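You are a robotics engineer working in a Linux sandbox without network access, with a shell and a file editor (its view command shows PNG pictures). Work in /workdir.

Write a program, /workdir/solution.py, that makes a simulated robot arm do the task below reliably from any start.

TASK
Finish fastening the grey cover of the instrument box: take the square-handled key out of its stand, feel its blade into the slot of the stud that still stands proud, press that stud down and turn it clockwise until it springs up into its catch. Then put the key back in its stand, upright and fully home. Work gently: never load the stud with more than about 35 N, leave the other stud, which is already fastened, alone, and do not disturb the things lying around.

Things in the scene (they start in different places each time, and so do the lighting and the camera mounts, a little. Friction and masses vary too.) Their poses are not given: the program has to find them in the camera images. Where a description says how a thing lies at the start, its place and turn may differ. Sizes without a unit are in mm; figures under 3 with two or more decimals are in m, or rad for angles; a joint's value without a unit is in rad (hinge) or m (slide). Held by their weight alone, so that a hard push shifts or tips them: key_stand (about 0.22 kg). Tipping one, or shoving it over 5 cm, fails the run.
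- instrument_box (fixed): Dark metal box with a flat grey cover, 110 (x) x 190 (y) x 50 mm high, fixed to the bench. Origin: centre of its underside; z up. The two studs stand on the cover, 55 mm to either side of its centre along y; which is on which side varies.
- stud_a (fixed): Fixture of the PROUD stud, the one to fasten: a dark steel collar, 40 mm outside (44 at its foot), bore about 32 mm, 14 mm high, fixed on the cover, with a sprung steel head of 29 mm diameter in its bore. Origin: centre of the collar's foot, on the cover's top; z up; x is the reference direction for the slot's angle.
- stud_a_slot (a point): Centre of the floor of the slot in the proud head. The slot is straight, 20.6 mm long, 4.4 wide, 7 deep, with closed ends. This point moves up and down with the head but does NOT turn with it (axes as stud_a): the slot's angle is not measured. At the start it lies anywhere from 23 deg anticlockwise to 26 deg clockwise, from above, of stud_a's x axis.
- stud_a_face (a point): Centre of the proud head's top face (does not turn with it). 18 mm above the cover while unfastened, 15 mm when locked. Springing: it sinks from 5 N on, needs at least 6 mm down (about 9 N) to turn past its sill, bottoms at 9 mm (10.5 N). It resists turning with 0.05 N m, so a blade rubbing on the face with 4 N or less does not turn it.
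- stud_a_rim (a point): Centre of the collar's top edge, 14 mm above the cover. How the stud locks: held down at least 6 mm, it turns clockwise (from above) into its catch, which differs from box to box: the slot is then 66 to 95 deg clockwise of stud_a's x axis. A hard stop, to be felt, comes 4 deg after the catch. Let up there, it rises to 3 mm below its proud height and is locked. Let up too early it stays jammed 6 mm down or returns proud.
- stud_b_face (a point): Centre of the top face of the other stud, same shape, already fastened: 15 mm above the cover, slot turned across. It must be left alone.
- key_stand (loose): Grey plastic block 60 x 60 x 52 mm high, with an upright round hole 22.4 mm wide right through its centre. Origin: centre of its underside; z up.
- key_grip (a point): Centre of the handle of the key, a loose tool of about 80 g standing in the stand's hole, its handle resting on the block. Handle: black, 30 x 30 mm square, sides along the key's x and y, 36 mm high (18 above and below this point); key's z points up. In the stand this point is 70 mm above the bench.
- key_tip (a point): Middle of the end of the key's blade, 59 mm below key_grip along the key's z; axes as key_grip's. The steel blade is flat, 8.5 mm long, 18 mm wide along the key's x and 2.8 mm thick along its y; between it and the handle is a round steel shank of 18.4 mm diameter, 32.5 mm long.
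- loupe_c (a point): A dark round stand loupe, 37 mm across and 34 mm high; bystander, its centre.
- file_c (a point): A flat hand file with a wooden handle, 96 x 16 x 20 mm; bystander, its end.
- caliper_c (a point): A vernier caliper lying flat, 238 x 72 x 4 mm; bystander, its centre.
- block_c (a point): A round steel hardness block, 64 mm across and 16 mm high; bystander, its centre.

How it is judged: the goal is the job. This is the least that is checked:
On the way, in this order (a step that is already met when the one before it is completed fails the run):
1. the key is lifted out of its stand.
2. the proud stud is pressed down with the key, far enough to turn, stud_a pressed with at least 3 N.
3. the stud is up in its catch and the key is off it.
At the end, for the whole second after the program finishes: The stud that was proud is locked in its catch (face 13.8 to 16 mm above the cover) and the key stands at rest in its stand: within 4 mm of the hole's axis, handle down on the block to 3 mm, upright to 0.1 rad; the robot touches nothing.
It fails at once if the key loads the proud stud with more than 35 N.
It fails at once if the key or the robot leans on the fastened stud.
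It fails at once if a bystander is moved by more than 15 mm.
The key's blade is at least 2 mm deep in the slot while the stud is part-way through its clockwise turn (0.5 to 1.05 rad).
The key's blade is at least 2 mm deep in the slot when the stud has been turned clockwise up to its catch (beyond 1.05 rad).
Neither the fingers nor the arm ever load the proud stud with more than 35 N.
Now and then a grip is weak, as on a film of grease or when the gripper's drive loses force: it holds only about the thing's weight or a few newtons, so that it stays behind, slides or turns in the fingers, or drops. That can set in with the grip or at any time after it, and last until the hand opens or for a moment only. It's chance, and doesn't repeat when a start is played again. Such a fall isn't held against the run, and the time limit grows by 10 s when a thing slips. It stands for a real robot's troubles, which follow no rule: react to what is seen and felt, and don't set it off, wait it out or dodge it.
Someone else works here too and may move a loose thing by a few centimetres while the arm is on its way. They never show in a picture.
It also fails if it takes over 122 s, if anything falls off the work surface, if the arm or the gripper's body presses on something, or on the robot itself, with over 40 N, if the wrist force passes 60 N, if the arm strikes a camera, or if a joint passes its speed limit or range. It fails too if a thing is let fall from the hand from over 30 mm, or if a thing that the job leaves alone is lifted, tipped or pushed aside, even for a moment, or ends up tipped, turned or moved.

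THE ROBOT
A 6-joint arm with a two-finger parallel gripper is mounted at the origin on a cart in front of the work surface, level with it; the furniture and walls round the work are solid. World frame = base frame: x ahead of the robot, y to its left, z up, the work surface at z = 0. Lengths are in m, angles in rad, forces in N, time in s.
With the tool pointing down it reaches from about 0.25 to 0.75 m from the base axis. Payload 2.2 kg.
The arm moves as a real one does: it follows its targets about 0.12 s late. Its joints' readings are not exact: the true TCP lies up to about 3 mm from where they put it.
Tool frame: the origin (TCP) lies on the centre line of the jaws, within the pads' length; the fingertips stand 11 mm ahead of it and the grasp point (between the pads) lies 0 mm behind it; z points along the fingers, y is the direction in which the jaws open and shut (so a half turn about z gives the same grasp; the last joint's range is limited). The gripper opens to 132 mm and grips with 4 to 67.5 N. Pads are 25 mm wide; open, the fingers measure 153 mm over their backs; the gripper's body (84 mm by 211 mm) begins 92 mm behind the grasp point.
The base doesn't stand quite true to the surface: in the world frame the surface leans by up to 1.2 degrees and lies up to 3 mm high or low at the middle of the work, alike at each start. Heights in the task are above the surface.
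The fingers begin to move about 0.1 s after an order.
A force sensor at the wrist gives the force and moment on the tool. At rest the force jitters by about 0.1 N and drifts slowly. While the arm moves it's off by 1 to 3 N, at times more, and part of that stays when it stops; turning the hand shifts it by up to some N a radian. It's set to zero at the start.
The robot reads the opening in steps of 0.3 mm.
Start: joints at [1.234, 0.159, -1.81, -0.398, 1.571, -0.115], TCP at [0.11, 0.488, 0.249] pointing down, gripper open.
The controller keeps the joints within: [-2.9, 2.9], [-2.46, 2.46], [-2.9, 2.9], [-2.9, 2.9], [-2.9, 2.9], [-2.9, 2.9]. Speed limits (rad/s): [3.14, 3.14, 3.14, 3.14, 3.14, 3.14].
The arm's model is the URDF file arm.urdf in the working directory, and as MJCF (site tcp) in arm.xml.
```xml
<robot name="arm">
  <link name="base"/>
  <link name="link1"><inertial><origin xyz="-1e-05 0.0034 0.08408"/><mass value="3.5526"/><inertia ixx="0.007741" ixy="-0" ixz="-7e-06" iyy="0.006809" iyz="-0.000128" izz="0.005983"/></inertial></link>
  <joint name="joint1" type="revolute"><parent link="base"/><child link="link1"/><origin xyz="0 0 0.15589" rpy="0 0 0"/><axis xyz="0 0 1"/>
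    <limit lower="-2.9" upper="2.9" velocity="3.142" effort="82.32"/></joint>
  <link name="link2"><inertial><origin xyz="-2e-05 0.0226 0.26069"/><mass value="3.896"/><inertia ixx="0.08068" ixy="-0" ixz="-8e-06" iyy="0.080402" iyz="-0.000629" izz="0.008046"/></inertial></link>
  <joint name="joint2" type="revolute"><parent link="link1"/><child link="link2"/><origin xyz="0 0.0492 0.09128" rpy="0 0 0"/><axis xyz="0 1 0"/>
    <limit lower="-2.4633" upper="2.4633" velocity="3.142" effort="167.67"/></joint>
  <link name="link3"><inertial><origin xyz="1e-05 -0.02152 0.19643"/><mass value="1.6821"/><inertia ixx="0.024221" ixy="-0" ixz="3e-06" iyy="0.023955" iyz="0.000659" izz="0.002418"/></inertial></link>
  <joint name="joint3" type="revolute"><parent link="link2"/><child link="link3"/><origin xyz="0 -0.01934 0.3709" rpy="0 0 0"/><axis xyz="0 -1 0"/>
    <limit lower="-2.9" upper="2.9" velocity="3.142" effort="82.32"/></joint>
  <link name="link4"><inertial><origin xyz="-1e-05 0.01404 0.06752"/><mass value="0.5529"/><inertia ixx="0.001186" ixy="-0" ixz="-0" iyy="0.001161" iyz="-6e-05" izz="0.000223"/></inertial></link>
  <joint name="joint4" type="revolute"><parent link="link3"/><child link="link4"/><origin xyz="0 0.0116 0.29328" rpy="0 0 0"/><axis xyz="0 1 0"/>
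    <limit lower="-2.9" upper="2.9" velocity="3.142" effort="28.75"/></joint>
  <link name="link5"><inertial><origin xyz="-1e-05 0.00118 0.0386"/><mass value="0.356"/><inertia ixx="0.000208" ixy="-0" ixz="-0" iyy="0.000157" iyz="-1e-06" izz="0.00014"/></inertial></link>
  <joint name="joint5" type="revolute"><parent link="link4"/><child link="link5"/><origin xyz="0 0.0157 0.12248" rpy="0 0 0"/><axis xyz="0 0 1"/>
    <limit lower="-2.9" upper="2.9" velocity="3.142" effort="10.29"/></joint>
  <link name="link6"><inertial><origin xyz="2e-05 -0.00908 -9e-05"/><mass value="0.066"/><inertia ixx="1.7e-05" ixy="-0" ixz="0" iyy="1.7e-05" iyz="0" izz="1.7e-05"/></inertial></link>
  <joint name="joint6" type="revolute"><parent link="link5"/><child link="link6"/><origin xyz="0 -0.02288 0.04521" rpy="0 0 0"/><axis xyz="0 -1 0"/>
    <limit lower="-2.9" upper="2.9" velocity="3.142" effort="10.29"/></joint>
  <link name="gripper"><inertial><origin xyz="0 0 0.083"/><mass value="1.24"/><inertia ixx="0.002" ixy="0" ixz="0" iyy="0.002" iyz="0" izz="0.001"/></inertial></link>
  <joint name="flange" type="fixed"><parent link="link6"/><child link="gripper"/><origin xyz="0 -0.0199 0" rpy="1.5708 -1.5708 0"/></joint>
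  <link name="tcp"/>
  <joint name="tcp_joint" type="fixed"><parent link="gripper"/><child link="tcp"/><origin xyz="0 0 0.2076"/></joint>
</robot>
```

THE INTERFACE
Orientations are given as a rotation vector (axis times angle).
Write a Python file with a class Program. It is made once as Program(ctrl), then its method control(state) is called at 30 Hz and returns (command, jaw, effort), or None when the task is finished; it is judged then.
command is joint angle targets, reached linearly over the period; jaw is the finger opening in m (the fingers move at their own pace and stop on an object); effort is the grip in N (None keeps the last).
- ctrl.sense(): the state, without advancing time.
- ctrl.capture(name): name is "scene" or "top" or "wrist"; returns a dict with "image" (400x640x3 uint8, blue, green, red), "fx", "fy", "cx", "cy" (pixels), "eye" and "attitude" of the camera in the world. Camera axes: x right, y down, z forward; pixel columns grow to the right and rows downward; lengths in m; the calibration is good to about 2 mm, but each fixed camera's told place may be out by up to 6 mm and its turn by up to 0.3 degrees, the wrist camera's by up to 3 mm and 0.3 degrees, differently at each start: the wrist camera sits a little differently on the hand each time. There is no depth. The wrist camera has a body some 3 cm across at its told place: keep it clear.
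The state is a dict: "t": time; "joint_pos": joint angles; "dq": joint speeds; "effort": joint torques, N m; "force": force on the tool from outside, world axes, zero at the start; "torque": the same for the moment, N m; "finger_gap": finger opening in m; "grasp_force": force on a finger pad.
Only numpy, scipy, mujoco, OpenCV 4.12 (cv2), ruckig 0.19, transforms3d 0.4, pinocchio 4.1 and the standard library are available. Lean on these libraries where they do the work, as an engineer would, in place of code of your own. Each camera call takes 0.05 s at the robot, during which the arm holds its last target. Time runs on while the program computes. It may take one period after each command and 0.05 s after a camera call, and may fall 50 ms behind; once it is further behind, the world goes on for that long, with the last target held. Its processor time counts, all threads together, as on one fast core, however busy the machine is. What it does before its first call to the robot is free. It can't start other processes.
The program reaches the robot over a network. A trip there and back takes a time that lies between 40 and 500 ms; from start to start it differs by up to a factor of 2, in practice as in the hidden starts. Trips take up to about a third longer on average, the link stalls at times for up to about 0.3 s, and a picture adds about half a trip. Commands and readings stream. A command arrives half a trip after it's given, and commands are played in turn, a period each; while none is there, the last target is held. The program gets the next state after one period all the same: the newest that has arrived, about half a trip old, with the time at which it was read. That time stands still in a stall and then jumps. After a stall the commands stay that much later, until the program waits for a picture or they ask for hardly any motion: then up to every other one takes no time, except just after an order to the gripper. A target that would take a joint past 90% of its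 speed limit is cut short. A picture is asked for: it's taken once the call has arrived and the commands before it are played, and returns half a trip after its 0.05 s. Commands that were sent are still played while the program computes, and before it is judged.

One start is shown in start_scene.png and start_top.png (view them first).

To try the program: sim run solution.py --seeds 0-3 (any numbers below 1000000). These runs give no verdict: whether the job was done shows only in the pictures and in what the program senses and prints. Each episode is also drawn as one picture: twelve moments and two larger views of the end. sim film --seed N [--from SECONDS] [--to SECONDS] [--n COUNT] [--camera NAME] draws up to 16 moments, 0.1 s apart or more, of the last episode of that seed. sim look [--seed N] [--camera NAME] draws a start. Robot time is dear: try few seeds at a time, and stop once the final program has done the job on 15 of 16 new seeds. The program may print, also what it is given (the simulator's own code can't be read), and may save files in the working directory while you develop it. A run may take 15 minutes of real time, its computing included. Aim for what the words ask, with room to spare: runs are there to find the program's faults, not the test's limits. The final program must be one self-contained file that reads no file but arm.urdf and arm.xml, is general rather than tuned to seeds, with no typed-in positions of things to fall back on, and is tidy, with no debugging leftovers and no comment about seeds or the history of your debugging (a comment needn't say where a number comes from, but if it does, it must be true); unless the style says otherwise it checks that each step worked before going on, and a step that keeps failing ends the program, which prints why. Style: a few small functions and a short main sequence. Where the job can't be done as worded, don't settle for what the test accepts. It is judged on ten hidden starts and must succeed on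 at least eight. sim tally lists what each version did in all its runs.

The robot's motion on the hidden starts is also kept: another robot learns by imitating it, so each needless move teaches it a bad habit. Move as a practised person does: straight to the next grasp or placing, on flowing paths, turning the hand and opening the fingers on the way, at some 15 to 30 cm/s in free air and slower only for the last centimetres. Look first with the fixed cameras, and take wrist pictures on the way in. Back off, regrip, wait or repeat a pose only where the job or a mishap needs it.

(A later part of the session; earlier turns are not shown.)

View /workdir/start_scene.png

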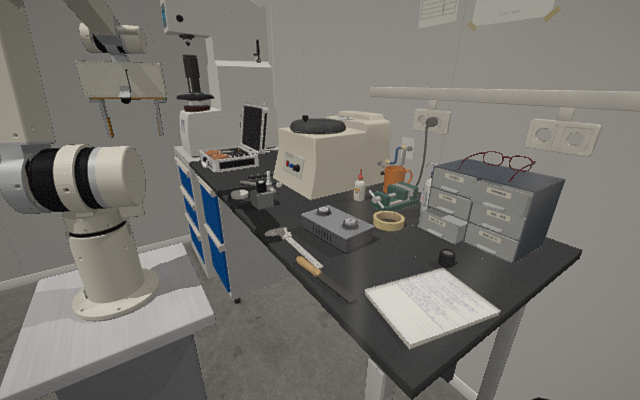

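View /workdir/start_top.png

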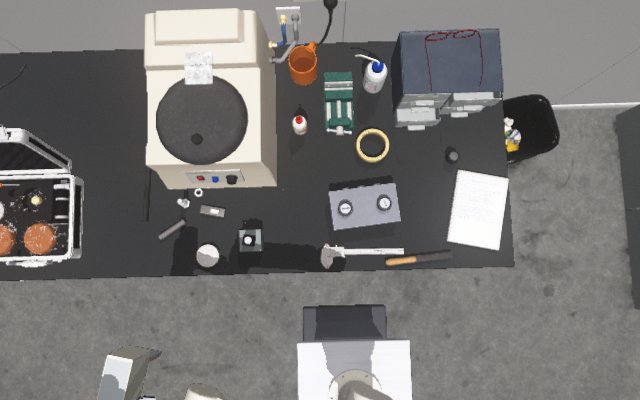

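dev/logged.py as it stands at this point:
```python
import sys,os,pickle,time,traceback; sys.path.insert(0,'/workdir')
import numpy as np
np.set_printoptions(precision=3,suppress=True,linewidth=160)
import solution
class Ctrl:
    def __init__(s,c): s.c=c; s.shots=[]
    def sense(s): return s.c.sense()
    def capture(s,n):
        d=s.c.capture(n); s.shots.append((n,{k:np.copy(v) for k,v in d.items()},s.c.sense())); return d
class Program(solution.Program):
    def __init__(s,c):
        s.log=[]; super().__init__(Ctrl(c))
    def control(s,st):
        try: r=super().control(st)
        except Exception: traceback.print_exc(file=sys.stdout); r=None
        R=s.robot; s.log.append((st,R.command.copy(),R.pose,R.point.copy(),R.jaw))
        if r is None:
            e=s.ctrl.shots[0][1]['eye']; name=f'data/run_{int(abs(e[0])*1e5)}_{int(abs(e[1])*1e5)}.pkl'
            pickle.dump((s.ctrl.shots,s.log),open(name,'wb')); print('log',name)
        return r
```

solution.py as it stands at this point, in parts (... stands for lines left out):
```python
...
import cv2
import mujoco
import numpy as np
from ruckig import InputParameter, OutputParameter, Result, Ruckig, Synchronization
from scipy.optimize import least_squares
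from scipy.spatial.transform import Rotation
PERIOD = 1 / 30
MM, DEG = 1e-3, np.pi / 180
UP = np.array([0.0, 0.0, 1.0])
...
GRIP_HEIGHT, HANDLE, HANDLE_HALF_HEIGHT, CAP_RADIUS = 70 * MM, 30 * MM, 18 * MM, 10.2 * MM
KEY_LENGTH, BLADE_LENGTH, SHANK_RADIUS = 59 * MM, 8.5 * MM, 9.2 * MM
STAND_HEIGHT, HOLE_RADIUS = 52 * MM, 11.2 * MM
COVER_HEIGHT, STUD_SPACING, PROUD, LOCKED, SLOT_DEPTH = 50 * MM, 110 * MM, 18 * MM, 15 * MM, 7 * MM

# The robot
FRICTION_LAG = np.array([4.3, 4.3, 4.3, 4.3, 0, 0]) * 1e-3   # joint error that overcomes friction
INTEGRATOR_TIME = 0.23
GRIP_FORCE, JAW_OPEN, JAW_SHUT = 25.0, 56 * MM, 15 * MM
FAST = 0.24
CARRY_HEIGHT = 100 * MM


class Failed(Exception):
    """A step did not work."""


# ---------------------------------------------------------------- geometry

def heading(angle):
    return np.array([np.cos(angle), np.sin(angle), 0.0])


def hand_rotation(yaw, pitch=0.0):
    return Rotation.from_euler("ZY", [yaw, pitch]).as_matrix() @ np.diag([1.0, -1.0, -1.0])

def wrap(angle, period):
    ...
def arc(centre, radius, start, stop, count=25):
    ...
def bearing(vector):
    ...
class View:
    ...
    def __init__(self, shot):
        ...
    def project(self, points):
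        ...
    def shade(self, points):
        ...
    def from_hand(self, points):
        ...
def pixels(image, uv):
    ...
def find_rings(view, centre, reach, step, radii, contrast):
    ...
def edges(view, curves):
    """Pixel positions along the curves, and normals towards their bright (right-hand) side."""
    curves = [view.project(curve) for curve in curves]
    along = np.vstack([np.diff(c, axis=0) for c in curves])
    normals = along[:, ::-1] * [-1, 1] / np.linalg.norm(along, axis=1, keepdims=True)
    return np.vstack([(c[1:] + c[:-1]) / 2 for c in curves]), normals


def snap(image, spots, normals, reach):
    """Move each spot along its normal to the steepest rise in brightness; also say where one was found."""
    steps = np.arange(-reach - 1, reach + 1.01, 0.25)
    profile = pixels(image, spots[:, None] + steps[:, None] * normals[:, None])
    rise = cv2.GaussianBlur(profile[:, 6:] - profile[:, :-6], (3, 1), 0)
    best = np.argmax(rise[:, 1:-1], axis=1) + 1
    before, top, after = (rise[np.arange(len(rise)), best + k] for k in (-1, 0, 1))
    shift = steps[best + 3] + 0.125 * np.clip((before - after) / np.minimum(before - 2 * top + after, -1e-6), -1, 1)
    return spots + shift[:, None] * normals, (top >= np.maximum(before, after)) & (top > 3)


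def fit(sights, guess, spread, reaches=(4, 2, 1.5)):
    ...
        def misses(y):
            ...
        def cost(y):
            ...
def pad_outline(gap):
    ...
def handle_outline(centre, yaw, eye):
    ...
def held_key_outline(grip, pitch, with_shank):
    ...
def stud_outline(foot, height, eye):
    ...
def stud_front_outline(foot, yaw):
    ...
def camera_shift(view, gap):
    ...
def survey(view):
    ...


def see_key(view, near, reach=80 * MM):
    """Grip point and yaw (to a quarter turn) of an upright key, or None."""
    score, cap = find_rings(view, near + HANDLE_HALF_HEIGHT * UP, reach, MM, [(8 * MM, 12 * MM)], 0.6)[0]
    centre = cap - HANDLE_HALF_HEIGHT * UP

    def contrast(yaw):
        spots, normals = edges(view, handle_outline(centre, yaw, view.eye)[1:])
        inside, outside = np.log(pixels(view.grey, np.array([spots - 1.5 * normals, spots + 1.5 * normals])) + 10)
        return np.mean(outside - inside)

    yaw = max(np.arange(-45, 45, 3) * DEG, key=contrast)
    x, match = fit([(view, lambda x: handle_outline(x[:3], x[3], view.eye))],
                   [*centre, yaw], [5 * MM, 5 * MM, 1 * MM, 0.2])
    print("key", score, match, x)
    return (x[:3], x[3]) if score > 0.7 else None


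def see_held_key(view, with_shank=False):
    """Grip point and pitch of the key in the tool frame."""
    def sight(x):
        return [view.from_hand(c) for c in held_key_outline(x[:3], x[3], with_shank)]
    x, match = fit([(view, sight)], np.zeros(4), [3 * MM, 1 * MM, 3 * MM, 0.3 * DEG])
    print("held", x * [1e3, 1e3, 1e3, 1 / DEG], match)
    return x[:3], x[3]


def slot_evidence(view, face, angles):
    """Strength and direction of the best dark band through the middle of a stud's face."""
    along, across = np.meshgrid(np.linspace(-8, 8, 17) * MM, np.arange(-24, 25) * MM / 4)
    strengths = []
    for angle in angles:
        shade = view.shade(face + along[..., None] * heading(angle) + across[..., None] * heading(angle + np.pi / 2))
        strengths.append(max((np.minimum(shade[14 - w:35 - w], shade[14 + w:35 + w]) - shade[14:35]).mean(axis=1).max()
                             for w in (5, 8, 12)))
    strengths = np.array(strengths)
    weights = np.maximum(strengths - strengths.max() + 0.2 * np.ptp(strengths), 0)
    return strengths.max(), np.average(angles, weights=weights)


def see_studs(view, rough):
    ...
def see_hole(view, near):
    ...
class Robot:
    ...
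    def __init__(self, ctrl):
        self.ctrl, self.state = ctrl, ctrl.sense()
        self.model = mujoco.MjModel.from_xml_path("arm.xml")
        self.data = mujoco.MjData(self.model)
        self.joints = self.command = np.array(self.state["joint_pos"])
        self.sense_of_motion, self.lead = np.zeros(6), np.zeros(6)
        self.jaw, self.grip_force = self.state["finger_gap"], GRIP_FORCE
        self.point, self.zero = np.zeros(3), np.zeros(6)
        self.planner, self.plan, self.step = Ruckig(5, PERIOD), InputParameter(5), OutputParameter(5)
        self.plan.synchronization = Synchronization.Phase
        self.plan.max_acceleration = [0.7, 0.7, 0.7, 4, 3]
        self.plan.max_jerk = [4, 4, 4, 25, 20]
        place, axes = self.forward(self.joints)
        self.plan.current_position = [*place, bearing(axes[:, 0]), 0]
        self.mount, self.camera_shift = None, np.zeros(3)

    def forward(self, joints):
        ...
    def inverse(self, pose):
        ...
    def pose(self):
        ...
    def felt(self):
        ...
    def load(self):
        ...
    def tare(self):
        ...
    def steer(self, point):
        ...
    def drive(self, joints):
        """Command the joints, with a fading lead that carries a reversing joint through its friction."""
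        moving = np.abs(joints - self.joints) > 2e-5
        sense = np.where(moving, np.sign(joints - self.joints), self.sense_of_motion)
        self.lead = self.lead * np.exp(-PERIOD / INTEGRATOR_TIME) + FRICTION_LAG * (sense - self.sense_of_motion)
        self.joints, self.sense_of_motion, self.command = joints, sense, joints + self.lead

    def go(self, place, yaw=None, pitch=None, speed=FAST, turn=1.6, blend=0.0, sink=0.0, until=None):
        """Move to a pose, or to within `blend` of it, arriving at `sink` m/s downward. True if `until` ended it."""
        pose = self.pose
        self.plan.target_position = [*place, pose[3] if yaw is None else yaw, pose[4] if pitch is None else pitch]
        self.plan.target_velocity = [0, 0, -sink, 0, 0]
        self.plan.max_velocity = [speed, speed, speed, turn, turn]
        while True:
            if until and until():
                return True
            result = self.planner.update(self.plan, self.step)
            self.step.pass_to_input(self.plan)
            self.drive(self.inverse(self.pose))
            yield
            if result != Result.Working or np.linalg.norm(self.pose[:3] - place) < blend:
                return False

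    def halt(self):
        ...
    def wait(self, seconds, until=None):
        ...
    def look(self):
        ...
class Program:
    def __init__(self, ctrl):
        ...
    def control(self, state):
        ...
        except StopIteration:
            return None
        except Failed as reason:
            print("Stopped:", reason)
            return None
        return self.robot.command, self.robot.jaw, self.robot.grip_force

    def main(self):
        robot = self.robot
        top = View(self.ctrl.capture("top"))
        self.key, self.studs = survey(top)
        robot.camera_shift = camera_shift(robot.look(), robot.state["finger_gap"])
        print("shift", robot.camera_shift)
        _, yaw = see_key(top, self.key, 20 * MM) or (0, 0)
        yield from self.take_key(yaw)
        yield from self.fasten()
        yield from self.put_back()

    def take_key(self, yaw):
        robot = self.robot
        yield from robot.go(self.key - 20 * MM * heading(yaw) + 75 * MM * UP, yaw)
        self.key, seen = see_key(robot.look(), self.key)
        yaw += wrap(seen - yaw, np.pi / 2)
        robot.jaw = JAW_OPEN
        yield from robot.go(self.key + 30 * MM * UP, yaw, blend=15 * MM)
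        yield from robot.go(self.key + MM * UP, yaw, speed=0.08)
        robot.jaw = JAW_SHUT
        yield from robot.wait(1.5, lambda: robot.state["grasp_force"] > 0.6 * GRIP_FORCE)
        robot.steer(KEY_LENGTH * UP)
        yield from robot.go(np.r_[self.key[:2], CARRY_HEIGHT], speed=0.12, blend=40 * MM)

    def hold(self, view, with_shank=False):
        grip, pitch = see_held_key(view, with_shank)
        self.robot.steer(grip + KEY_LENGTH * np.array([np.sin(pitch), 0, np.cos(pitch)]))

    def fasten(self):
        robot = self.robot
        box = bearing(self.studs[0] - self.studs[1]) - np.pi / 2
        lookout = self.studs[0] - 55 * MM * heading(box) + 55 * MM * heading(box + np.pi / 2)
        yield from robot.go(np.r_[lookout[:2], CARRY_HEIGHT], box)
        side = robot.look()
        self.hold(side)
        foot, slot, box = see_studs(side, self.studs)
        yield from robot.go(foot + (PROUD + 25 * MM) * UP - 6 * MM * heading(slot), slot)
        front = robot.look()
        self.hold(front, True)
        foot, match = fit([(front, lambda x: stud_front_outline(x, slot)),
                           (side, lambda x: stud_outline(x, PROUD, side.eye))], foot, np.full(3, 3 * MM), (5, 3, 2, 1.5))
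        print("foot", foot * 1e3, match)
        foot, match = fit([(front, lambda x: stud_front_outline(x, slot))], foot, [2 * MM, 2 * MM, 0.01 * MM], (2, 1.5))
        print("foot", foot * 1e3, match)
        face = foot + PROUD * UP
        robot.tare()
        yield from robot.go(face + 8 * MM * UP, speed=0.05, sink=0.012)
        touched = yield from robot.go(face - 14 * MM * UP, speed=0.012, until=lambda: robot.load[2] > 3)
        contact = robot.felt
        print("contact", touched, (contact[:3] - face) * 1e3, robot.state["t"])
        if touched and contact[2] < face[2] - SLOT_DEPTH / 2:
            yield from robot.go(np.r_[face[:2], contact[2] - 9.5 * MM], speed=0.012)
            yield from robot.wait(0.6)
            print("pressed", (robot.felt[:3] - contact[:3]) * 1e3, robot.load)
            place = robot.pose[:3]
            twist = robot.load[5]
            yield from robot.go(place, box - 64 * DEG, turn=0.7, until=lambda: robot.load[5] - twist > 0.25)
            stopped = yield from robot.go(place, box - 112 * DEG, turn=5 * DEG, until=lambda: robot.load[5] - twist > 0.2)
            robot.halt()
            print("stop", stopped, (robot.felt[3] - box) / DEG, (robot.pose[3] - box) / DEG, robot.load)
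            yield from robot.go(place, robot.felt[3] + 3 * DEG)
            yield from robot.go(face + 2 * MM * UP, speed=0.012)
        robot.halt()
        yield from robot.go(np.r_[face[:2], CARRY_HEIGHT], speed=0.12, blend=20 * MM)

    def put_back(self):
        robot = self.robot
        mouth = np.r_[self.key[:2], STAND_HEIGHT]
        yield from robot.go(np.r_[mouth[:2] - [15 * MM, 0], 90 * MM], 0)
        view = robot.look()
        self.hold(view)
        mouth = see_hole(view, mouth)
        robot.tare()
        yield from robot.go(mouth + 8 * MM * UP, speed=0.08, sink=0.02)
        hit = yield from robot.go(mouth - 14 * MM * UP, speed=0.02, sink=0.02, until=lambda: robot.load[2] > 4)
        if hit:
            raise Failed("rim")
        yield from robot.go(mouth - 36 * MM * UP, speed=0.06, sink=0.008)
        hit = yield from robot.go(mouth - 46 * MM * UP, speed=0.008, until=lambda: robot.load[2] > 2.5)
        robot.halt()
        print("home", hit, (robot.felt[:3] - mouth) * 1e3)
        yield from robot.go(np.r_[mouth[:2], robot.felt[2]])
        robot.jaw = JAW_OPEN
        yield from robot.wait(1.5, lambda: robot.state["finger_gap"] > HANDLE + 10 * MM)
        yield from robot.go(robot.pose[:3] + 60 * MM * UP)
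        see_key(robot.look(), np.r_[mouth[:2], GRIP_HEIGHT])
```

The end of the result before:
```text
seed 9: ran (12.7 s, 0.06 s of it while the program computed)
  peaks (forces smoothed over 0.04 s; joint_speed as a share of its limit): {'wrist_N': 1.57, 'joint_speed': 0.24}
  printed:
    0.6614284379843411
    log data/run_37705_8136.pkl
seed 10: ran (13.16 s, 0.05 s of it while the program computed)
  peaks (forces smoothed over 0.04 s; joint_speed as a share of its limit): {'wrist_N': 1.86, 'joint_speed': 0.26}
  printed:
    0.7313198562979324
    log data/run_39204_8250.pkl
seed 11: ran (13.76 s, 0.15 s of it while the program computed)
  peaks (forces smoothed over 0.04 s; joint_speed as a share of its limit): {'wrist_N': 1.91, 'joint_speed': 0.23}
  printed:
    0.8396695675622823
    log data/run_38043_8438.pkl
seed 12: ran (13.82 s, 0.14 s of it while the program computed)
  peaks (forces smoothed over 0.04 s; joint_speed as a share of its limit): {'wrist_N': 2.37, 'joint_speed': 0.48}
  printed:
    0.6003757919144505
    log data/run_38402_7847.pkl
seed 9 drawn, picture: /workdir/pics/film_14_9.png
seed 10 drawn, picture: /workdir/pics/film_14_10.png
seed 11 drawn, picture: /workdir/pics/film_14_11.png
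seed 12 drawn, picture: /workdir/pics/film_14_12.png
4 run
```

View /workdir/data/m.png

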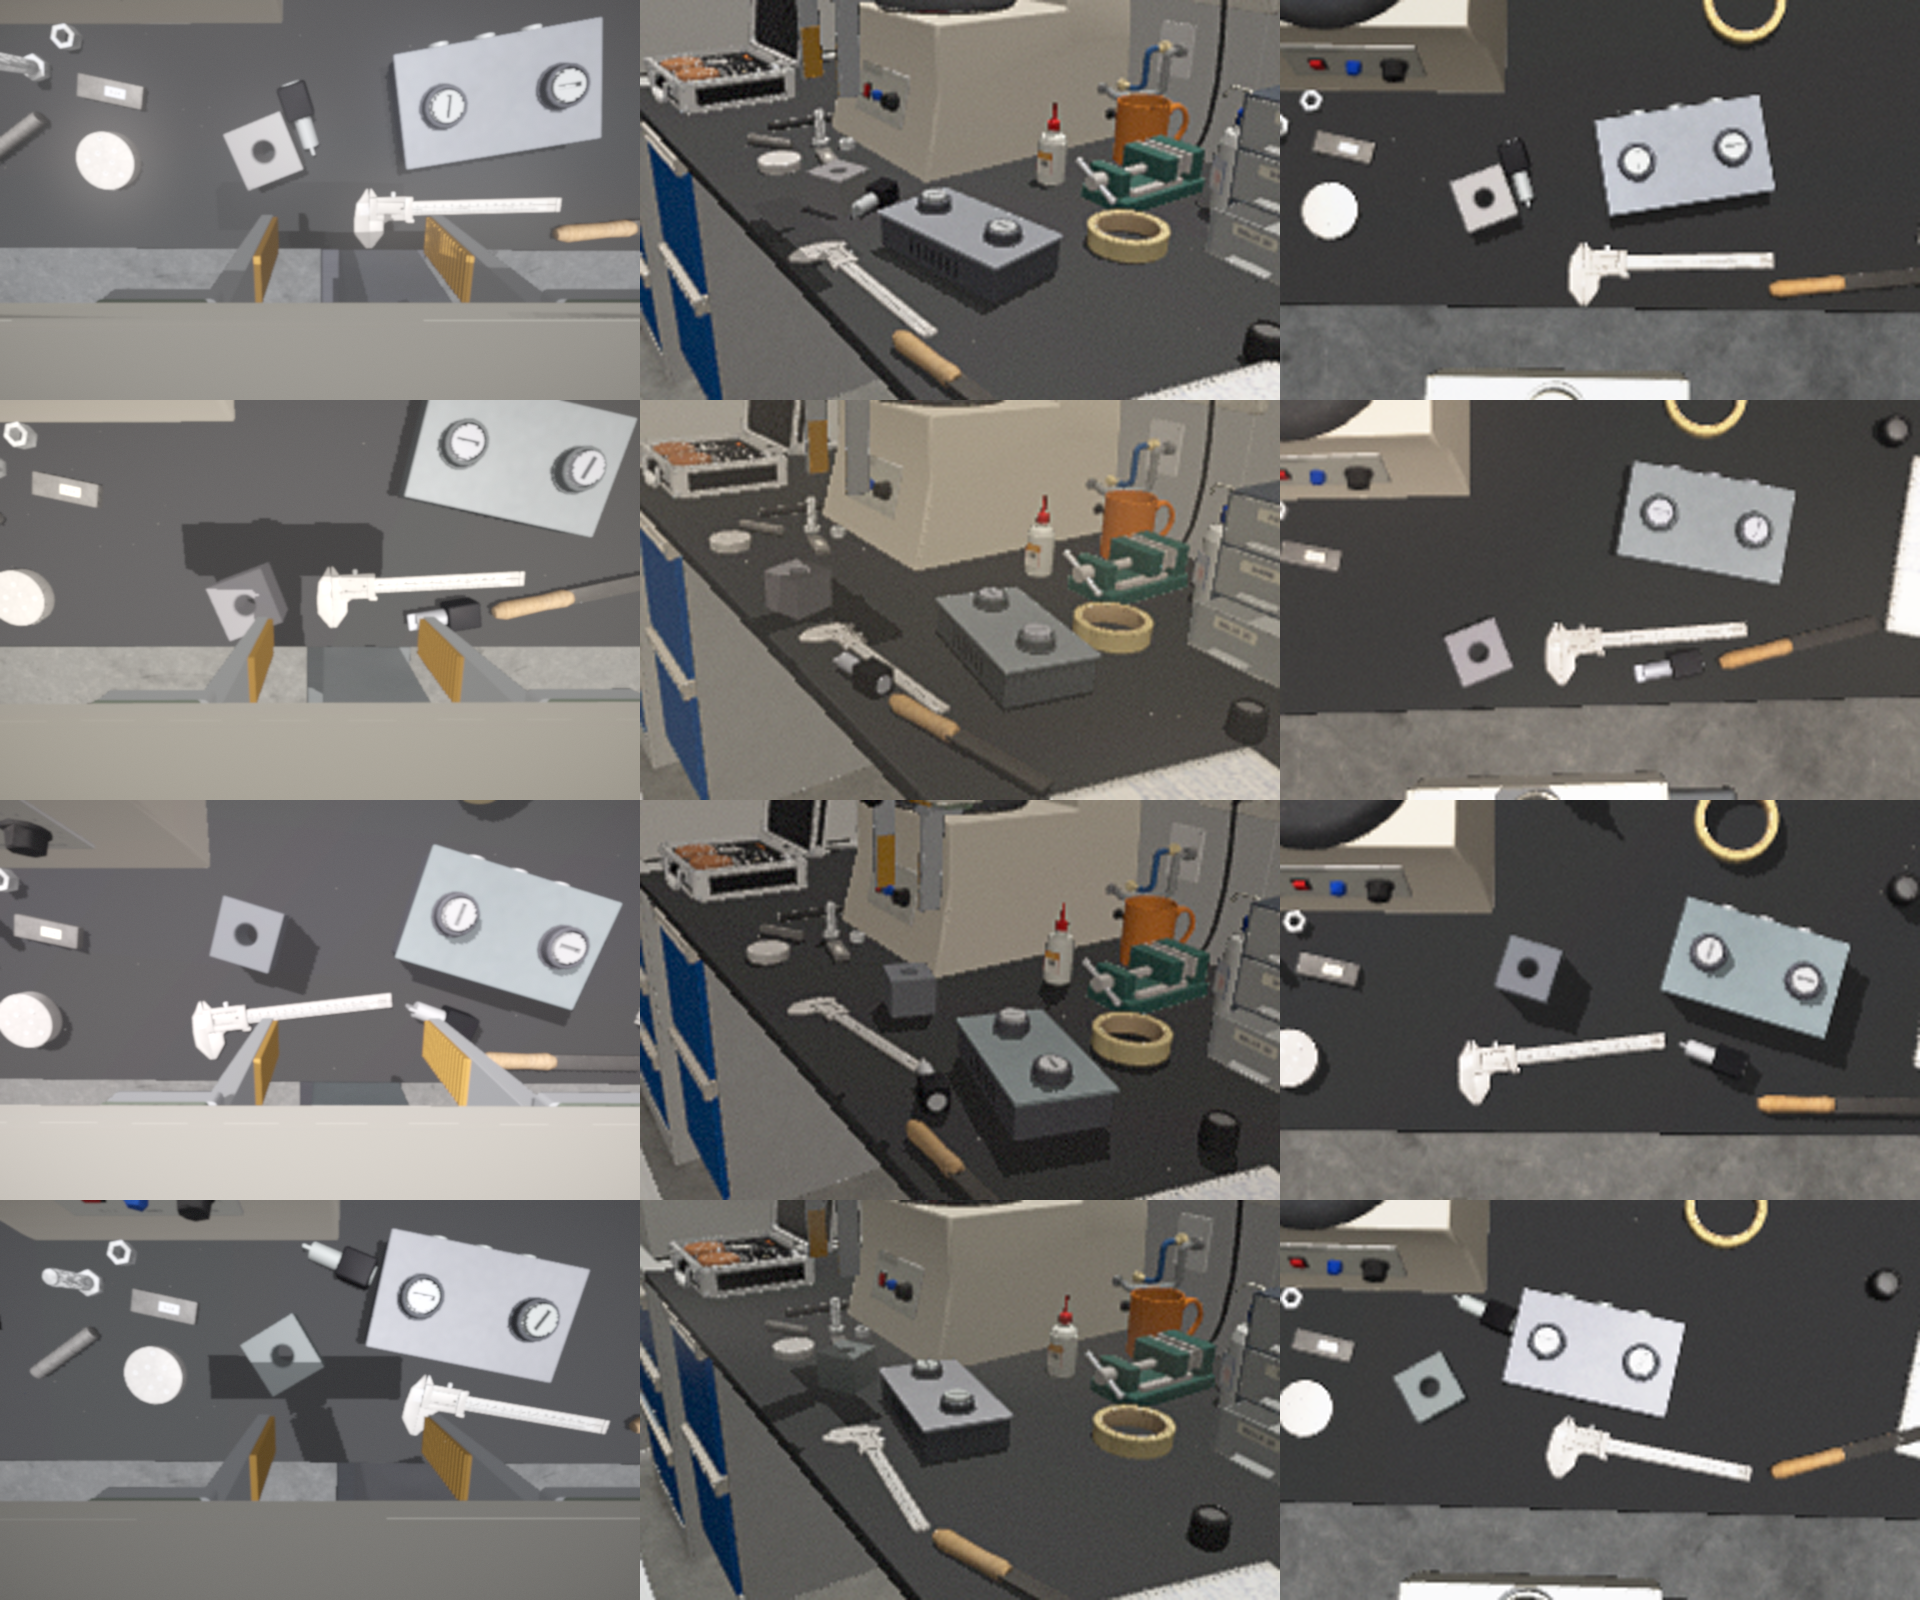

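```bash
cd /workdir; python3 - <<'E'
s=open('solution.py').read()
s=s.replace('''class Failed(Exception):
    """A step did not work."""
''','''class Failed(Exception):
    """A step did not work, and trying again will not help."""


class Slipped(Exception):
    """The key has left the fingers or sits badly between them."""
''')
# perception
a=s.index('def see_held_key'); b=s.index('def slot_evidence')
s=s[:a]+'''def brushed_along(view, grip, yaw):
    """How much more the cap's brushing marks run along `yaw` than across it; they lie across the blade."""
    u, v = np.meshgrid(*[np.arange(-16, 17) * MM / 2] * 2)
    cap = view.shade(grip + HANDLE_HALF_HEIGHT * UP + u[..., None] * heading(yaw) + v[..., None] * heading(yaw + np.pi / 2))
    across, along = np.gradient(cv2.GaussianBlur(cap, (0, 0), 1.5))
    even = cv2.dilate(np.hypot(across, along), np.ones((3, 3))) < 0.006
    return (np.sum(across[even] ** 2) + 1e-4) / (np.sum(along[even] ** 2) + 1e-4)


def see_held_key(view, with_shank=False):
    """Grip point and pitch of the key in the tool frame."""
    def outline(x):
        return [view.from_hand(c) for c in held_key_outline(x[:3], x[3], with_shank)]
    guess = max(([x * MM, 0, z * MM, 0] for x in range(-9, 10, 2) for z in range(-18, 22, 4)),
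                key=lambda x: contrast(view, outline(x)))
    x, match = fit([(view, outline)], guess, [5 * MM, MM, 10 * MM, 5 * DEG], (6, 3, 1.5))
    print("loose", x * [1e3, 1e3, 1e3, 1 / DEG], match)
    if match < 0.5:
        raise Slipped("the key is not seen between the fingers")
    if abs(x[3]) < 2 * DEG:
        x, match = fit([(view, outline)], [*x[:3], 0], [3 * MM, MM, 3 * MM, 0.3 * DEG], (2, 1.5))
    print("held", x * [1e3, 1e3, 1e3, 1 / DEG], match)
    return x[:3], x[3]


'''+s[b:]
a=s.index('    def contrast(yaw)'); b=s.index('    x, match = fit([(view, lambda x: handle_outline')
s=s[:a].rstrip()+'''
    yaw = max(np.arange(-45, 45, 3) * DEG, key=lambda yaw: contrast(view, handle_outline(centre, yaw, view.eye)[1:]))
'''+s[b:]
s=s.replace("[5 * MM, 5 * MM, 1 * MM, 0.2])","[5 * MM, 5 * MM, 0.1 * MM, 0.2])")
s=s.replace('''def snap(image''','''def contrast(view, curves):
    """How much brighter the picture is on the right-hand side of the curves than on the left."""
    spots, normals = edges(view, curves)
    dark, bright = np.log(pixels(view.grey, np.array([spots - 1.5 * normals, spots + 1.5 * normals])) + 10)
    return np.clip(bright - dark, -0.7, 0.7).mean()


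def snap(image''')
# robot
s=s.replace('''        self.lead = self.lead * np.exp(-PERIOD / INTEGRATOR_TIME) + FRICTION_LAG * (sense - self.sense_of_motion)
''','''        if self.pose[2] > self.contact_height:
            self.lead = self.lead * np.exp(-PERIOD / INTEGRATOR_TIME)
        self.lead = self.lead + FRICTION_LAG * (sense - self.sense_of_motion)
''')
s=s.replace('''"""Command the joints, with a fading lead that carries a reversing joint through its friction."""''',
'''"""Command the joints, with a lead that carries a reversing joint through its friction.

        The lead fades as the servo's integrator takes over, which it does not while the tool presses on something.
        """''')
s=s.replace("        self.mount, self.camera_shift = None, np.zeros(3)\n","        self.mount, self.camera_shift = None, np.zeros(3)\n        self.contact_height, self.holding = -np.inf, False\n")
s=s.replace('''        while True:
            if until and until():
                return True
''','''        while True:
            if self.holding and self.state["finger_gap"] < HANDLE - 8 * MM:
                raise Slipped("the key has left the fingers")
            if until and until():
                return True
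''')
a=s.index('    def main(self):')
s=s[:a]+'''    def main(self):
        robot = self.robot
        top = View(self.ctrl.capture("top"))
        key, self.studs = survey(top)
        robot.camera_shift = camera_shift(robot.look(), robot.state["finger_gap"])
        print("shift", robot.camera_shift * 1e3)
        self.key = see_key(top, key, 20 * MM) or (key, 0.0)
        self.mouth, self.fastened = None, False
        for _ in range(4):
            try:
                yield from self.take_key()
                if not self.fastened:
                    yield from self.fasten()
                yield from self.put_back()
                return
            except Slipped as what:
                print("Slip:", what, robot.state["t"])
                yield from self.recover()
        raise Failed("the key keeps slipping")

    # ------------------------------------------------------------ holding the key

    def close(self):
        """Shut the fingers on the handle. True if they have it squarely and firmly."""
        robot = self.robot
        robot.jaw = JAW_SHUT
        robot.holding = yield from robot.wait(1.5, lambda: robot.state["grasp_force"] > 0.6 * GRIP_FORCE
                                              and abs(robot.state["finger_gap"] - HANDLE) < 2 * MM)
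        return robot.holding

    def open(self, gap=JAW_OPEN):
        robot = self.robot
        robot.jaw, robot.holding = gap, False
        robot.steer(np.zeros(3))
        yield from robot.wait(1.5, lambda: robot.state["finger_gap"] > min(gap - 2 * MM, HANDLE + 10 * MM))

    def sight_key(self, view, with_shank=False):
        """Steer by the key's tip as the picture shows it. True if the key sits well in the hand."""
        grip, self.key_pitch = see_held_key(view, with_shank)
        self.robot.steer(grip + KEY_LENGTH * np.array([np.sin(self.key_pitch), 0, np.cos(self.key_pitch)]))
        return np.linalg.norm(grip) < 8 * MM and abs(self.key_pitch) < 2.5 * DEG

    def take_key(self):
        robot = self.robot
        grip, yaw = self.key
        robot.jaw = JAW_WIDE
        yield from robot.go(grip - 20 * MM * heading(yaw) + 75 * MM * UP, yaw, 0)
        view = robot.look()
        seen = see_key(view, grip)
        if not seen:
            raise Slipped("the key does not stand where it was expected")
        grip, yaw = seen[0], yaw + wrap(seen[1] - yaw, np.pi / 2)
        print("brush", brushed_along(view, grip, yaw), yaw / DEG)
        if brushed_along(view, grip, yaw) > 2:
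            yaw = wrap(yaw + np.pi / 2, np.pi)
        self.key = grip, yaw
        if not self.fastened:
            self.mouth = np.r_[grip[:2], STAND_HEIGHT]
        robot.jaw = JAW_OPEN
        yield from robot.go(grip + 30 * MM * UP, yaw, blend=15 * MM)
        yield from robot.go(grip + MM * UP, yaw, speed=0.08)
        if not (yield from self.close()):
            raise Slipped("the fingers did not get a firm hold of the handle")
        robot.steer(KEY_LENGTH * UP)
        yield from robot.go(np.r_[grip[:2], CARRY_HEIGHT], speed=0.12, blend=40 * MM)

    def regrip(self, rest):
        """Take a fresh hold of the key while its blade rests on the stud at height `rest`."""
        robot = self.robot
        print("Taking a fresh hold of the key.", robot.state["t"])
        yield from robot.go(np.r_[robot.pose[:2], rest], speed=0.02)
        grip = robot.pose[:3] + KEY_LENGTH * UP
        yield from self.open(robot.state["finger_gap"] + 8 * MM)
        yield from robot.go(grip + MM * UP, speed=0.04)
        seen = see_key(robot.look(), grip, 20 * MM)
        if seen:
            yield from robot.go(grip + MM * UP, robot.pose[3] + wrap(seen[1] - robot.pose[3], np.pi / 2))
        if not (yield from self.close()):
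            raise Slipped("the fingers did not get a firm hold of the handle")
        self.sight_key(robot.look())

    def recover(self):
        robot = self.robot
        robot.contact_height = -np.inf
        if robot.holding and robot.state["finger_gap"] > HANDLE - 8 * MM:
            yield from self.put_back()
            return
        robot.halt()
        yield from self.open()
        yield from robot.go(np.r_[robot.pose[:2], 0.15])
        robot.look()
        self.ctrl.capture("top")

    # ------------------------------------------------------------ the stud

    def fasten(self):
        robot = self.robot
        face, box = yield from self.aim()
        floor = yield from self.feel_into_slot(face)
        for _ in range(4):
            stopped = (yield from self.press(floor)) and (yield from self.turn(box))
            rest = yield from self.let_up(floor)
            print("rest", (rest - floor[2]) * 1e3, robot.state["t"])
            self.fastened = stopped and abs(floor[2] - rest - (PROUD - LOCKED)) < 1.6 * MM
            if self.fastened:
                yield from robot.go(np.r_[floor[:2], CARRY_HEIGHT], speed=0.12, blend=20 * MM)
                return
            robot.halt()
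            point = robot.point
            self.sight_key(robot.look())
            yield from self.regrip(rest + point[2] - robot.point[2])
        yield from robot.go(np.r_[floor[:2], CARRY_HEIGHT], speed=0.12, blend=20 * MM)
        yield from self.put_back()
        raise Failed("the stud does not lock")

    def aim(self):
        """Bring the blade over the proud stud's slot; returns the centre of its face and the box's direction."""
        robot = self.robot
        box = bearing(self.studs[0] - self.studs[1]) - np.pi / 2
        lookout = self.studs[0] - 55 * MM * heading(box) + 55 * MM * heading(box + np.pi / 2)
        yield from robot.go(np.r_[lookout[:2], CARRY_HEIGHT], box)
        side = robot.look()
        if not self.sight_key(side):
            raise Slipped("the key has shifted in the fingers")
        foot, slot, box = see_studs(side, self.studs)
        yield from robot.go(foot + (PROUD + 25 * MM) * UP - 6 * MM * heading(slot), slot)
        front = robot.look()
        if not self.sight_key(front, with_shank=True):
            raise Slipped("the key has shifted in the fingers")
        foot, match = fit([(front, lambda x: stud_front_outline(x, slot)),
                           (side, lambda x: stud_outline(x, PROUD, side.eye))], foot, np.full(3, 3 * MM), (5, 3, 2, 1.5))
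        print("foot", foot * 1e3, match)
        foot, match = fit([(front, lambda x: stud_front_outline(x, slot))], foot, [2 * MM, 2 * MM, 0.01 * MM], (2, 1.5))
        print("foot", foot * 1e3, match)
        return foot + PROUD * UP, box

    def feel_into_slot(self, face):
        """Lower the blade until it touches, trying round about if that is on the face; returns the slot's floor."""
        robot, slot = self.robot, self.robot.pose[3]
        robot.tare()
        for along, across, twist in PROBES:
            spot, yaw = face + MM * (along * heading(slot) + across * heading(slot + np.pi / 2)), slot + twist * DEG
            yield from robot.go(spot + 4 * MM * UP, yaw, speed=0.05, sink=SLOW)
            for _ in range(3):
                if (yield from robot.go(spot - 15 * MM * UP, speed=SLOW, until=lambda: robot.load[2] > 3.5)):
                    break
                if (yield from robot.wait(0.6, lambda: robot.load[2] > 3.5)):
                    break
                self.sight_key(robot.look())
                yield from self.regrip(robot.pose[2])
                yield from robot.go(spot + 4 * MM * UP, speed=0.03)
            else:
                raise Failed("the blade does not meet the stud")
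            depth = face[2] - robot.felt[2]
            print("contact", (robot.felt[:3] - face) * 1e3, robot.state["t"])
            if depth > SLOT_DEPTH / 2:
                return spot - depth * UP
            yield from robot.go(spot + 4 * MM * UP, speed=0.03)
        raise Failed("the blade does not find the slot")

    def press(self, floor):
        """Push the stud down past its sill. True if its spring pushes back as it should."""
        robot = self.robot
        robot.contact_height = floor[2]
        yield from robot.go(floor - 9.5 * MM * UP, speed=SLOW)
        down = yield from robot.wait(1.2, lambda: robot.felt[2] < floor[2] - 6.5 * MM and robot.load[2] > 7.5)
        print("pressed", down, (robot.felt[:3] - floor) * 1e3, robot.load)
        return down

    def turn(self, box):
        """Turn clockwise, slowly where the stop may be. True if the stop was felt there."""
        robot, start, free, twists = self.robot, self.robot.felt[3], self.robot.load[5], []

        def hindered():
            return robot.load[5] - free > 0.2 or robot.load[2] < 4.5 or robot.state["finger_gap"] > HANDLE + 2 * MM

        def at_stop():
            if robot.felt[3] < start - 15 * DEG:
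                twists.append(robot.load[5])
            return robot.felt[3] < box - 68 * DEG and len(twists) > 9 and min(twists[-2:]) - np.median(twists) > 0.03

        place, end = robot.pose[:3], box - 120 * DEG
        yield from robot.go(place, end, turn=45 * DEG, until=lambda: hindered() or at_stop() or robot.pose[3] < box - 64 * DEG)
        ended = yield from robot.go(place, end, turn=10 * DEG, until=lambda: hindered() or at_stop())
        stopped = ended and robot.felt[3] < box - 68 * DEG and robot.load[2] > 4.5
        print("stop", stopped, (robot.felt[3] - box) / DEG, (robot.pose[3] - box) / DEG, robot.load, robot.state["t"])
        robot.halt()
        yield from robot.go(place, robot.felt[3] + 6 * DEG)
        return stopped

    def let_up(self, floor):
        """Ease off; returns the height at which the stud stops following the blade."""
        robot = self.robot
        robot.contact_height = floor[2] - (PROUD - LOCKED)
        yield from robot.go(floor + 10 * MM * UP, speed=SLOW, until=lambda: robot.load[2] < 2)
        robot.contact_height = -np.inf
        return robot.felt[2]

    # ------------------------------------------------------------ the stand

    def put_back(self):
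        robot = self.robot
        for _ in range(3):
            yield from robot.go(np.r_[self.mouth[:2] - [15 * MM, 0], 90 * MM], 0, self.key_pitch)
            view = robot.look()
            self.sight_key(view)
            mouth = see_hole(view, self.mouth)
            if mouth is not None:
                self.mouth = mouth
                if (yield from self.lower_into(mouth)):
                    break
        else:
            raise Failed("the key does not go into its stand")
        yield from self.open()
        yield from robot.go(robot.pose[:3] + 60 * MM * UP)
        self.key = see_key(robot.look(), np.r_[mouth[:2], GRIP_HEIGHT])
        if not self.key or np.linalg.norm(self.key[0][:2] - mouth[:2]) > 4 * MM:
            raise Failed("the key does not stand home in its stand")

    def lower_into(self, mouth):
        """Lower the key into the hole until its handle rests on the block. False if it caught on the rim."""
        robot = self.robot
        home = mouth - (KEY_LENGTH - HANDLE_HALF_HEIGHT) * UP

        def touching():
            return robot.load[2] > 3

        robot.tare()
        yield from robot.go(mouth + 4 * MM * UP, pitch=self.key_pitch, speed=0.08, sink=0.015)
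        yield from robot.go(home, speed=0.015, until=lambda: touching() or robot.felt[2] < mouth[2] - BLADE_LENGTH - MM)
        if touching():
            print("rim", (robot.felt[:3] - mouth) * 1e3)
            robot.halt()
            yield from robot.go(mouth + 15 * MM * UP, speed=0.05, blend=5 * MM)
            return False
        yield from robot.go(home + 3 * MM * UP, speed=0.05, sink=SLOW, until=lambda: robot.load[2] > 5)
        yield from robot.go(home - MM * UP, speed=SLOW, until=touching)
        robot.halt()
        hit = yield from robot.wait(0.5, touching)
        print("home", hit, (robot.felt[:3] - home) * 1e3)
        return True
'''
s=s.replace("GRIP_FORCE, JAW_OPEN, JAW_SHUT = 25.0, 56 * MM, 15 * MM\nFAST = 0.24","""GRIP_FORCE, JAW_WIDE, JAW_OPEN, JAW_SHUT = 25.0, 110 * MM, 56 * MM, 15 * MM
FAST, SLOW = 0.24, 0.010""")
s=s.replace("CARRY_HEIGHT = 100 * MM\n","""CARRY_HEIGHT = 100 * MM

# Where to try the blade: mm along the slot, mm across it, degrees of twist
PROBES = [(0, 0, 0), (0, 1.1, 0), (0, -1.1, 0), (1.7, 0, 0), (-1.7, 0, 0), (0, 0, 6), (0, 0, -6),
          (1.7, 1.1, 0), (-1.7, 1.1, 0), (-1.7, -1.1, 0), (1.7, -1.1, 0), (0, 2.2, 0), (0, -2.2, 0)]
""")
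open('solution.py','w').write(s)
E
sim run dev/logged.py --seeds 0-5 | tee data/out1.txt
```

```text
seed 0: ran (27.57 s, 0.24 s of it while the program computed)
  peaks (forces smoothed over 0.04 s; joint_speed as a share of its limit): {'wrist_N': 9.93, 'joint_speed': 0.33}
  printed:
    shift [ 1.75   0.011 -0.376]
    key 0.97319347 0.8095238095238095 [ 0.421  0.285  0.07  -0.535]
    key 0.964643 1.0 [ 0.416  0.282  0.07  -0.514]
    brush 0.20375612 -29.478198309252964
    loose [-0.485 -0.225  1.175  0.023] 1.0
    held [-0.481 -0.233  1.169  0.013] 1.0
    stud [567.594  44.294  50.025  15.896] 0.9666666666666667
    stud [535.912 -62.291  50.031  18.636] 0.7833333333333333
    slots [[ 0.007 -0.353]
     [ 0.335 -0.348]] [[ 0.104 -1.846]
     [ 0.002 -1.901]] -0.2889279417919035
    loose [-1.745 -0.066  2.729 -1.946] 0.7241379310344828
    held [-0.622 -0.19   1.55   0.095] 0.8793103448275862
    foot [536.532 -60.199  53.98 ] 0.8660714285714286
    foot [535.995 -60.043  53.98 ] 0.9807692307692307
    contact [ 0.343  0.26  -7.679] 11.75
    pressed True [ 0.911  0.087 -6.686] [-2.178  0.078  8.547 -0.044  0.6   -0.008]
    stop True -81.28057842119307 -85.89587418384984 [-6.086 -1.79  10.016 -0.141  1.265  0.099] 16.0333
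    rest -2.4686154109715557 17.625
    loose [-0.452 -0.198  1.033 -0.277] 1.0
    held [-0.479 -0.191  1.15  -0.183] 1.0
    hole 0.6777723 0.775 [0.416 0.282 0.052]
    home False [ 0.274 -0.194  0.632]
    key 0.9548218 0.8690476190476191 [ 0.417  0.283  0.07  -0.003]
    log data/run_40311_9823.pkl
seed 1: ran (28.1 s, 0.31 s of it while the program computed)
  peaks (forces smoothed over 0.04 s; joint_speed as a share of its limit): {'wrist_N': 10.11, 'joint_speed': 0.38}
  printed:
    shift [ 1.322  2.833 -0.412]
    key 0.9853291 0.7619047619047619 [0.473 0.166 0.07  0.044]
    key 0.951112 1.0 [0.475 0.159 0.07  0.053]
    brush 0.6034572 3.02839102865568
    loose [-0.424 -0.233  1.167  0.278] 1.0
    held [-0.397 -0.249  1.036  0.164] 1.0
    stud [531.14   59.574  50.03   16.392] 0.85
    stud [560.85  -47.263  50.017  19.148] 0.7
    slots [[0.009 0.288]
     [0.439 0.335]] [[ 0.037 -1.236]
     [ 0.001 -1.233]] 0.2712338727827608
    loose [-0.495 -0.225  1.167 -0.026] 0.896551724137931
    held [-0.463 -0.232  1.122  0.012] 0.896551724137931
    foot [560.425 -45.718  53.471] 0.7767857142857143
    foot [560.272 -45.833  53.471] 0.9038461538461539
    contact [ 0.306  0.343 -8.291] 11.025
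    pressed True [ 1.027  0.176 -6.69 ] [-1.664 -0.054  8.1    0.     0.508 -0.009]
    stop True -103.39936348254113 -107.3643254828065 [-1.545  1.506  7.902 -0.293  0.205  0.061] 17.625
    rest -2.5023010557699497 19.15
    loose [-0.701 -0.128  1.37  -0.758] 1.0
    held [-0.815 -0.092  1.791 -0.449] 1.0
    hole 0.90452784 0.875 [0.475 0.158 0.052]
    home False [ 0.39  -0.237 -0.737]
    key 0.95487803 0.7976190476190477 [ 0.475  0.158  0.07  -0.   ]
    log data/run_40289_8749.pkl
seed 2: ran (24.55 s, 0.42 s of it while the program computed)
  peaks (forces smoothed over 0.04 s; joint_speed as a share of its limit): {'wrist_N': 14.36, 'joint_speed': 0.38}
  printed:
    shift [ 2.232  0.425 -0.871]
    key 0.97849923 0.7976190476190477 [0.519 0.173 0.07  0.4  ]
    key 0.961612 0.8571428571428571 [0.512 0.17  0.07  0.49 ]
    brush 0.155069 28.07057431759083
    loose [-0.481 -0.066  1.111 -0.778] 1.0
    held [-0.488 -0.041  1.342 -0.401] 1.0
    stud [566.125  41.579  50.016  15.713] 0.9166666666666666
    stud [538.926 -66.575  50.025  18.596] 0.7666666666666667
    slots [[ 0.011 -0.275]
     [ 0.236 -0.478]] [[ 0.058 -1.767]
     [ 0.002 -2.001]] -0.24637846125920437
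    loose [-0.476 -0.088  0.91  -0.812] 0.896551724137931
    held [-0.603 -0.056  1.271 -0.648] 0.896551724137931
    foot [539.842 -63.913  54.731] 0.9017857142857143
    foot [539.819 -63.906  54.731] 0.8846153846153846
    contact [ 0.249  0.364 -5.32 ] 10.8417
    pressed True [ 0.514  0.273 -6.549] [-4.166  0.242  8.52   0.136  1.106 -0.012]
    stop True -78.15402429744135 -81.42832370757625 [-6.9    3.277 11.265  0.757  2.01   0.123] 14.375
    rest -2.4671231974836423 15.85
    loose [-0.388  0.1    5.223 -0.779] 1.0
    held [-0.461  0.142  5.594 -0.409] 1.0
    hole 0.9960063 1.0 [0.512 0.17  0.052]
    home True [ 0.346 -0.129 -0.326]
    key 0.968477 0.9285714285714286 [0.513 0.17  0.07  0.009]
    log data/run_38910_8029.pkl
seed 3: ran (30.15 s, 0.17 s of it while the program computed)
  peaks (forces smoothed over 0.04 s; joint_speed as a share of its limit): {'wrist_N': 10.04, 'joint_speed': 0.25}
  printed:
    shift [0.096 0.822 0.242]
    key 0.9458047 0.9166666666666666 [0.527 0.268 0.07  0.57 ]
    key 0.84112686 0.7857142857142857 [0.525 0.272 0.07  0.568]
    brush 0.15288338 32.53572170039162
    loose [-0.312 -0.119  1.863 -0.335] 1.0
    held [-0.333 -0.105  2.    -0.193] 1.0
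    stud [534.228 -79.524  50.024  16.684] 0.85
    stud [ 539.761 -190.733   50.019   19.218] 0.7333333333333333
    slots [[ 0.001  0.125]
     [ 0.533 -0.101]] [[ 0.11  -1.437]
     [ 0.004 -1.661]] 0.04971523401171751
    loose [-1.208 -0.025  3.096 -1.677] 0.7241379310344828
    held [-0.455 -0.087  2.405 -0.124] 0.8448275862068966
    foot [ 539.809 -188.313   54.783] 0.8928571428571429
    foot [ 539.777 -188.336   54.783] 0.9230769230769231
    contact [ 0.943  0.057 -8.113] 12.575
    pressed True [ 1.189 -0.091 -6.504] [-1.426 -0.368  7.924  0.015  0.285 -0.002]
    stop True -97.290205654182 -102.62468797575633 [-2.263  1.34   9.983  0.342  0.561  0.09 ] 18.3667
    rest -2.5592819486308023 20.0
    loose [-0.396 -0.086  1.641 -1.087] 1.0
    held [-0.51  -0.043  2.124 -0.658] 1.0
    hole 0.7171232 0.825 [0.525 0.271 0.052]
    home False [ 0.234 -0.389 -0.965]
    key 0.9559295 0.9285714285714286 [0.526 0.271 0.07  0.001]
    log data/run_40436_7981.pkl
seed 4: ran (26.57 s, 0.43 s of it while the program computed)
  peaks (forces smoothed over 0.04 s; joint_speed as a share of its limit): {'wrist_N': 11.61, 'joint_speed': 0.32}
  printed:
    shift [-0.585  0.793 -2.965]
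    key 0.97869855 0.8333333333333334 [0.438 0.22  0.07  0.514]
    key 0.96693784 1.0 [0.441 0.217 0.07  0.437]
    brush 0.35647812 25.02563525510413
    loose [-0.51  -0.114  2.342 -0.147] 1.0
    held [-0.538 -0.109  2.459 -0.071] 1.0
    stud [550.744  61.606  50.013  15.768] 1.0
    stud [523.584 -46.208  50.031  18.53 ] 0.8
    slots [[ 0.006 -0.408]
     [ 0.613 -0.64 ]] [[ 0.028 -1.936]
     [-0.007 -1.998]] -0.2467743794611954
    loose [-0.624 -0.083  2.464 -0.464] 0.8793103448275862
    held [-0.656 -0.083  2.618 -0.33 ] 0.8793103448275862
    foot [523.821 -44.294  53.536] 0.8660714285714286
    foot [523.261 -44.15   53.536] 0.9807692307692307
    contact [ 0.553 -0.24  -9.235] 11.8583
    pressed True [ 0.734 -0.286 -6.604] [-2.577  0.365  7.936  0.109  0.773 -0.012]
    stop True -78.96412862775146 -83.8668020726464 [-3.077 -3.365 10.245 -0.799  1.077  0.085] 15.525
    rest -2.6529812154960504 17.0833
    loose [-0.461 -0.142  2.223 -0.105] 1.0
    held [-0.476 -0.133  2.285 -0.056] 1.0
    hole 0.997241 0.9 [0.441 0.217 0.052]
    home False [ 0.076 -0.262 -1.047]
    key 0.9566543 1.0 [ 0.442  0.217  0.07  -0.003]
    log data/run_40509_8566.pkl
seed 5: ran (32.21 s, 0.17 s of it while the program computed)
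  peaks (forces smoothed over 0.04 s; joint_speed as a share of its limit): {'wrist_N': 11.44, 'joint_speed': 0.45}
  printed:
    shift [-1.904  0.225 -1.629]
    key 0.9676992 0.8095238095238095 [0.424 0.154 0.07  0.199]
    key 0.9631999 1.0 [0.422 0.152 0.07  0.21 ]
    brush 0.2441615 12.036960538432112
    loose [-0.756 -0.013  1.388 -0.14 ] 1.0
    held [-0.765 -0.005  1.446 -0.083] 1.0
    stud [566.945  41.983  50.023  18.101] 0.95
    stud [552.515 -68.22   50.028  16.457] 0.75
    slots [[ 0.432 -0.165]
     [ 0.002 -0.165]] [[ 0.013 -1.769]
     [ 0.158 -1.56 ]] -0.1301970412941369
    loose [-0.758 -0.001  1.273 -0.386] 0.9137931034482759
    held [-0.787  0.011  1.387 -0.283] 0.896551724137931
    foot [567.181  42.603  52.237] 0.9375
    foot [567.225  42.605  52.237] 0.9230769230769231
    contact [ 0.605 -0.325 -1.314] 9.8
    contact [ 0.67   3.095 -1.131] 11.5417
    contact [ 0.937 -3.385 -1.057] 13.35
    contact [-2.094 -1.428 -1.316] 14.2
    contact [-1.222  0.259 -8.061] 16.3667
    pressed True [ 1.074 -0.08  -6.613] [-1.709 -1.095  8.461 -0.199  0.452  0.028]
    stop True -93.90755365643801 -97.31919728495588 [-1.062  2.418 10.375  0.857  0.306  0.06 ] 21.8
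    rest -2.6803512753007794 23.325
    loose [-0.99   0.125  1.594 -0.728] 0.9791666666666666
    held [-0.857  0.117  1.601 -0.246] 0.9791666666666666
    hole 0.9976942 1.0 [0.421 0.152 0.052]
    home True [ 0.709 -0.129 -0.381]
    key 0.9521913 0.9761904761904762 [ 0.422  0.152  0.07  -0.021]
    log data/run_37944_8618.pkl
seed 0 drawn, picture: /workdir/pics/film_20_0.png
seed 1 drawn, picture: /workdir/pics/film_20_1.png
seed 2 drawn, picture: /workdir/pics/film_20_2.png
seed 3 drawn, picture: /workdir/pics/film_20_3.png
seed 4 drawn, picture: /workdir/pics/film_20_4.png
seed 5 drawn, picture: /workdir/pics/film_20_5.png
6 run
```

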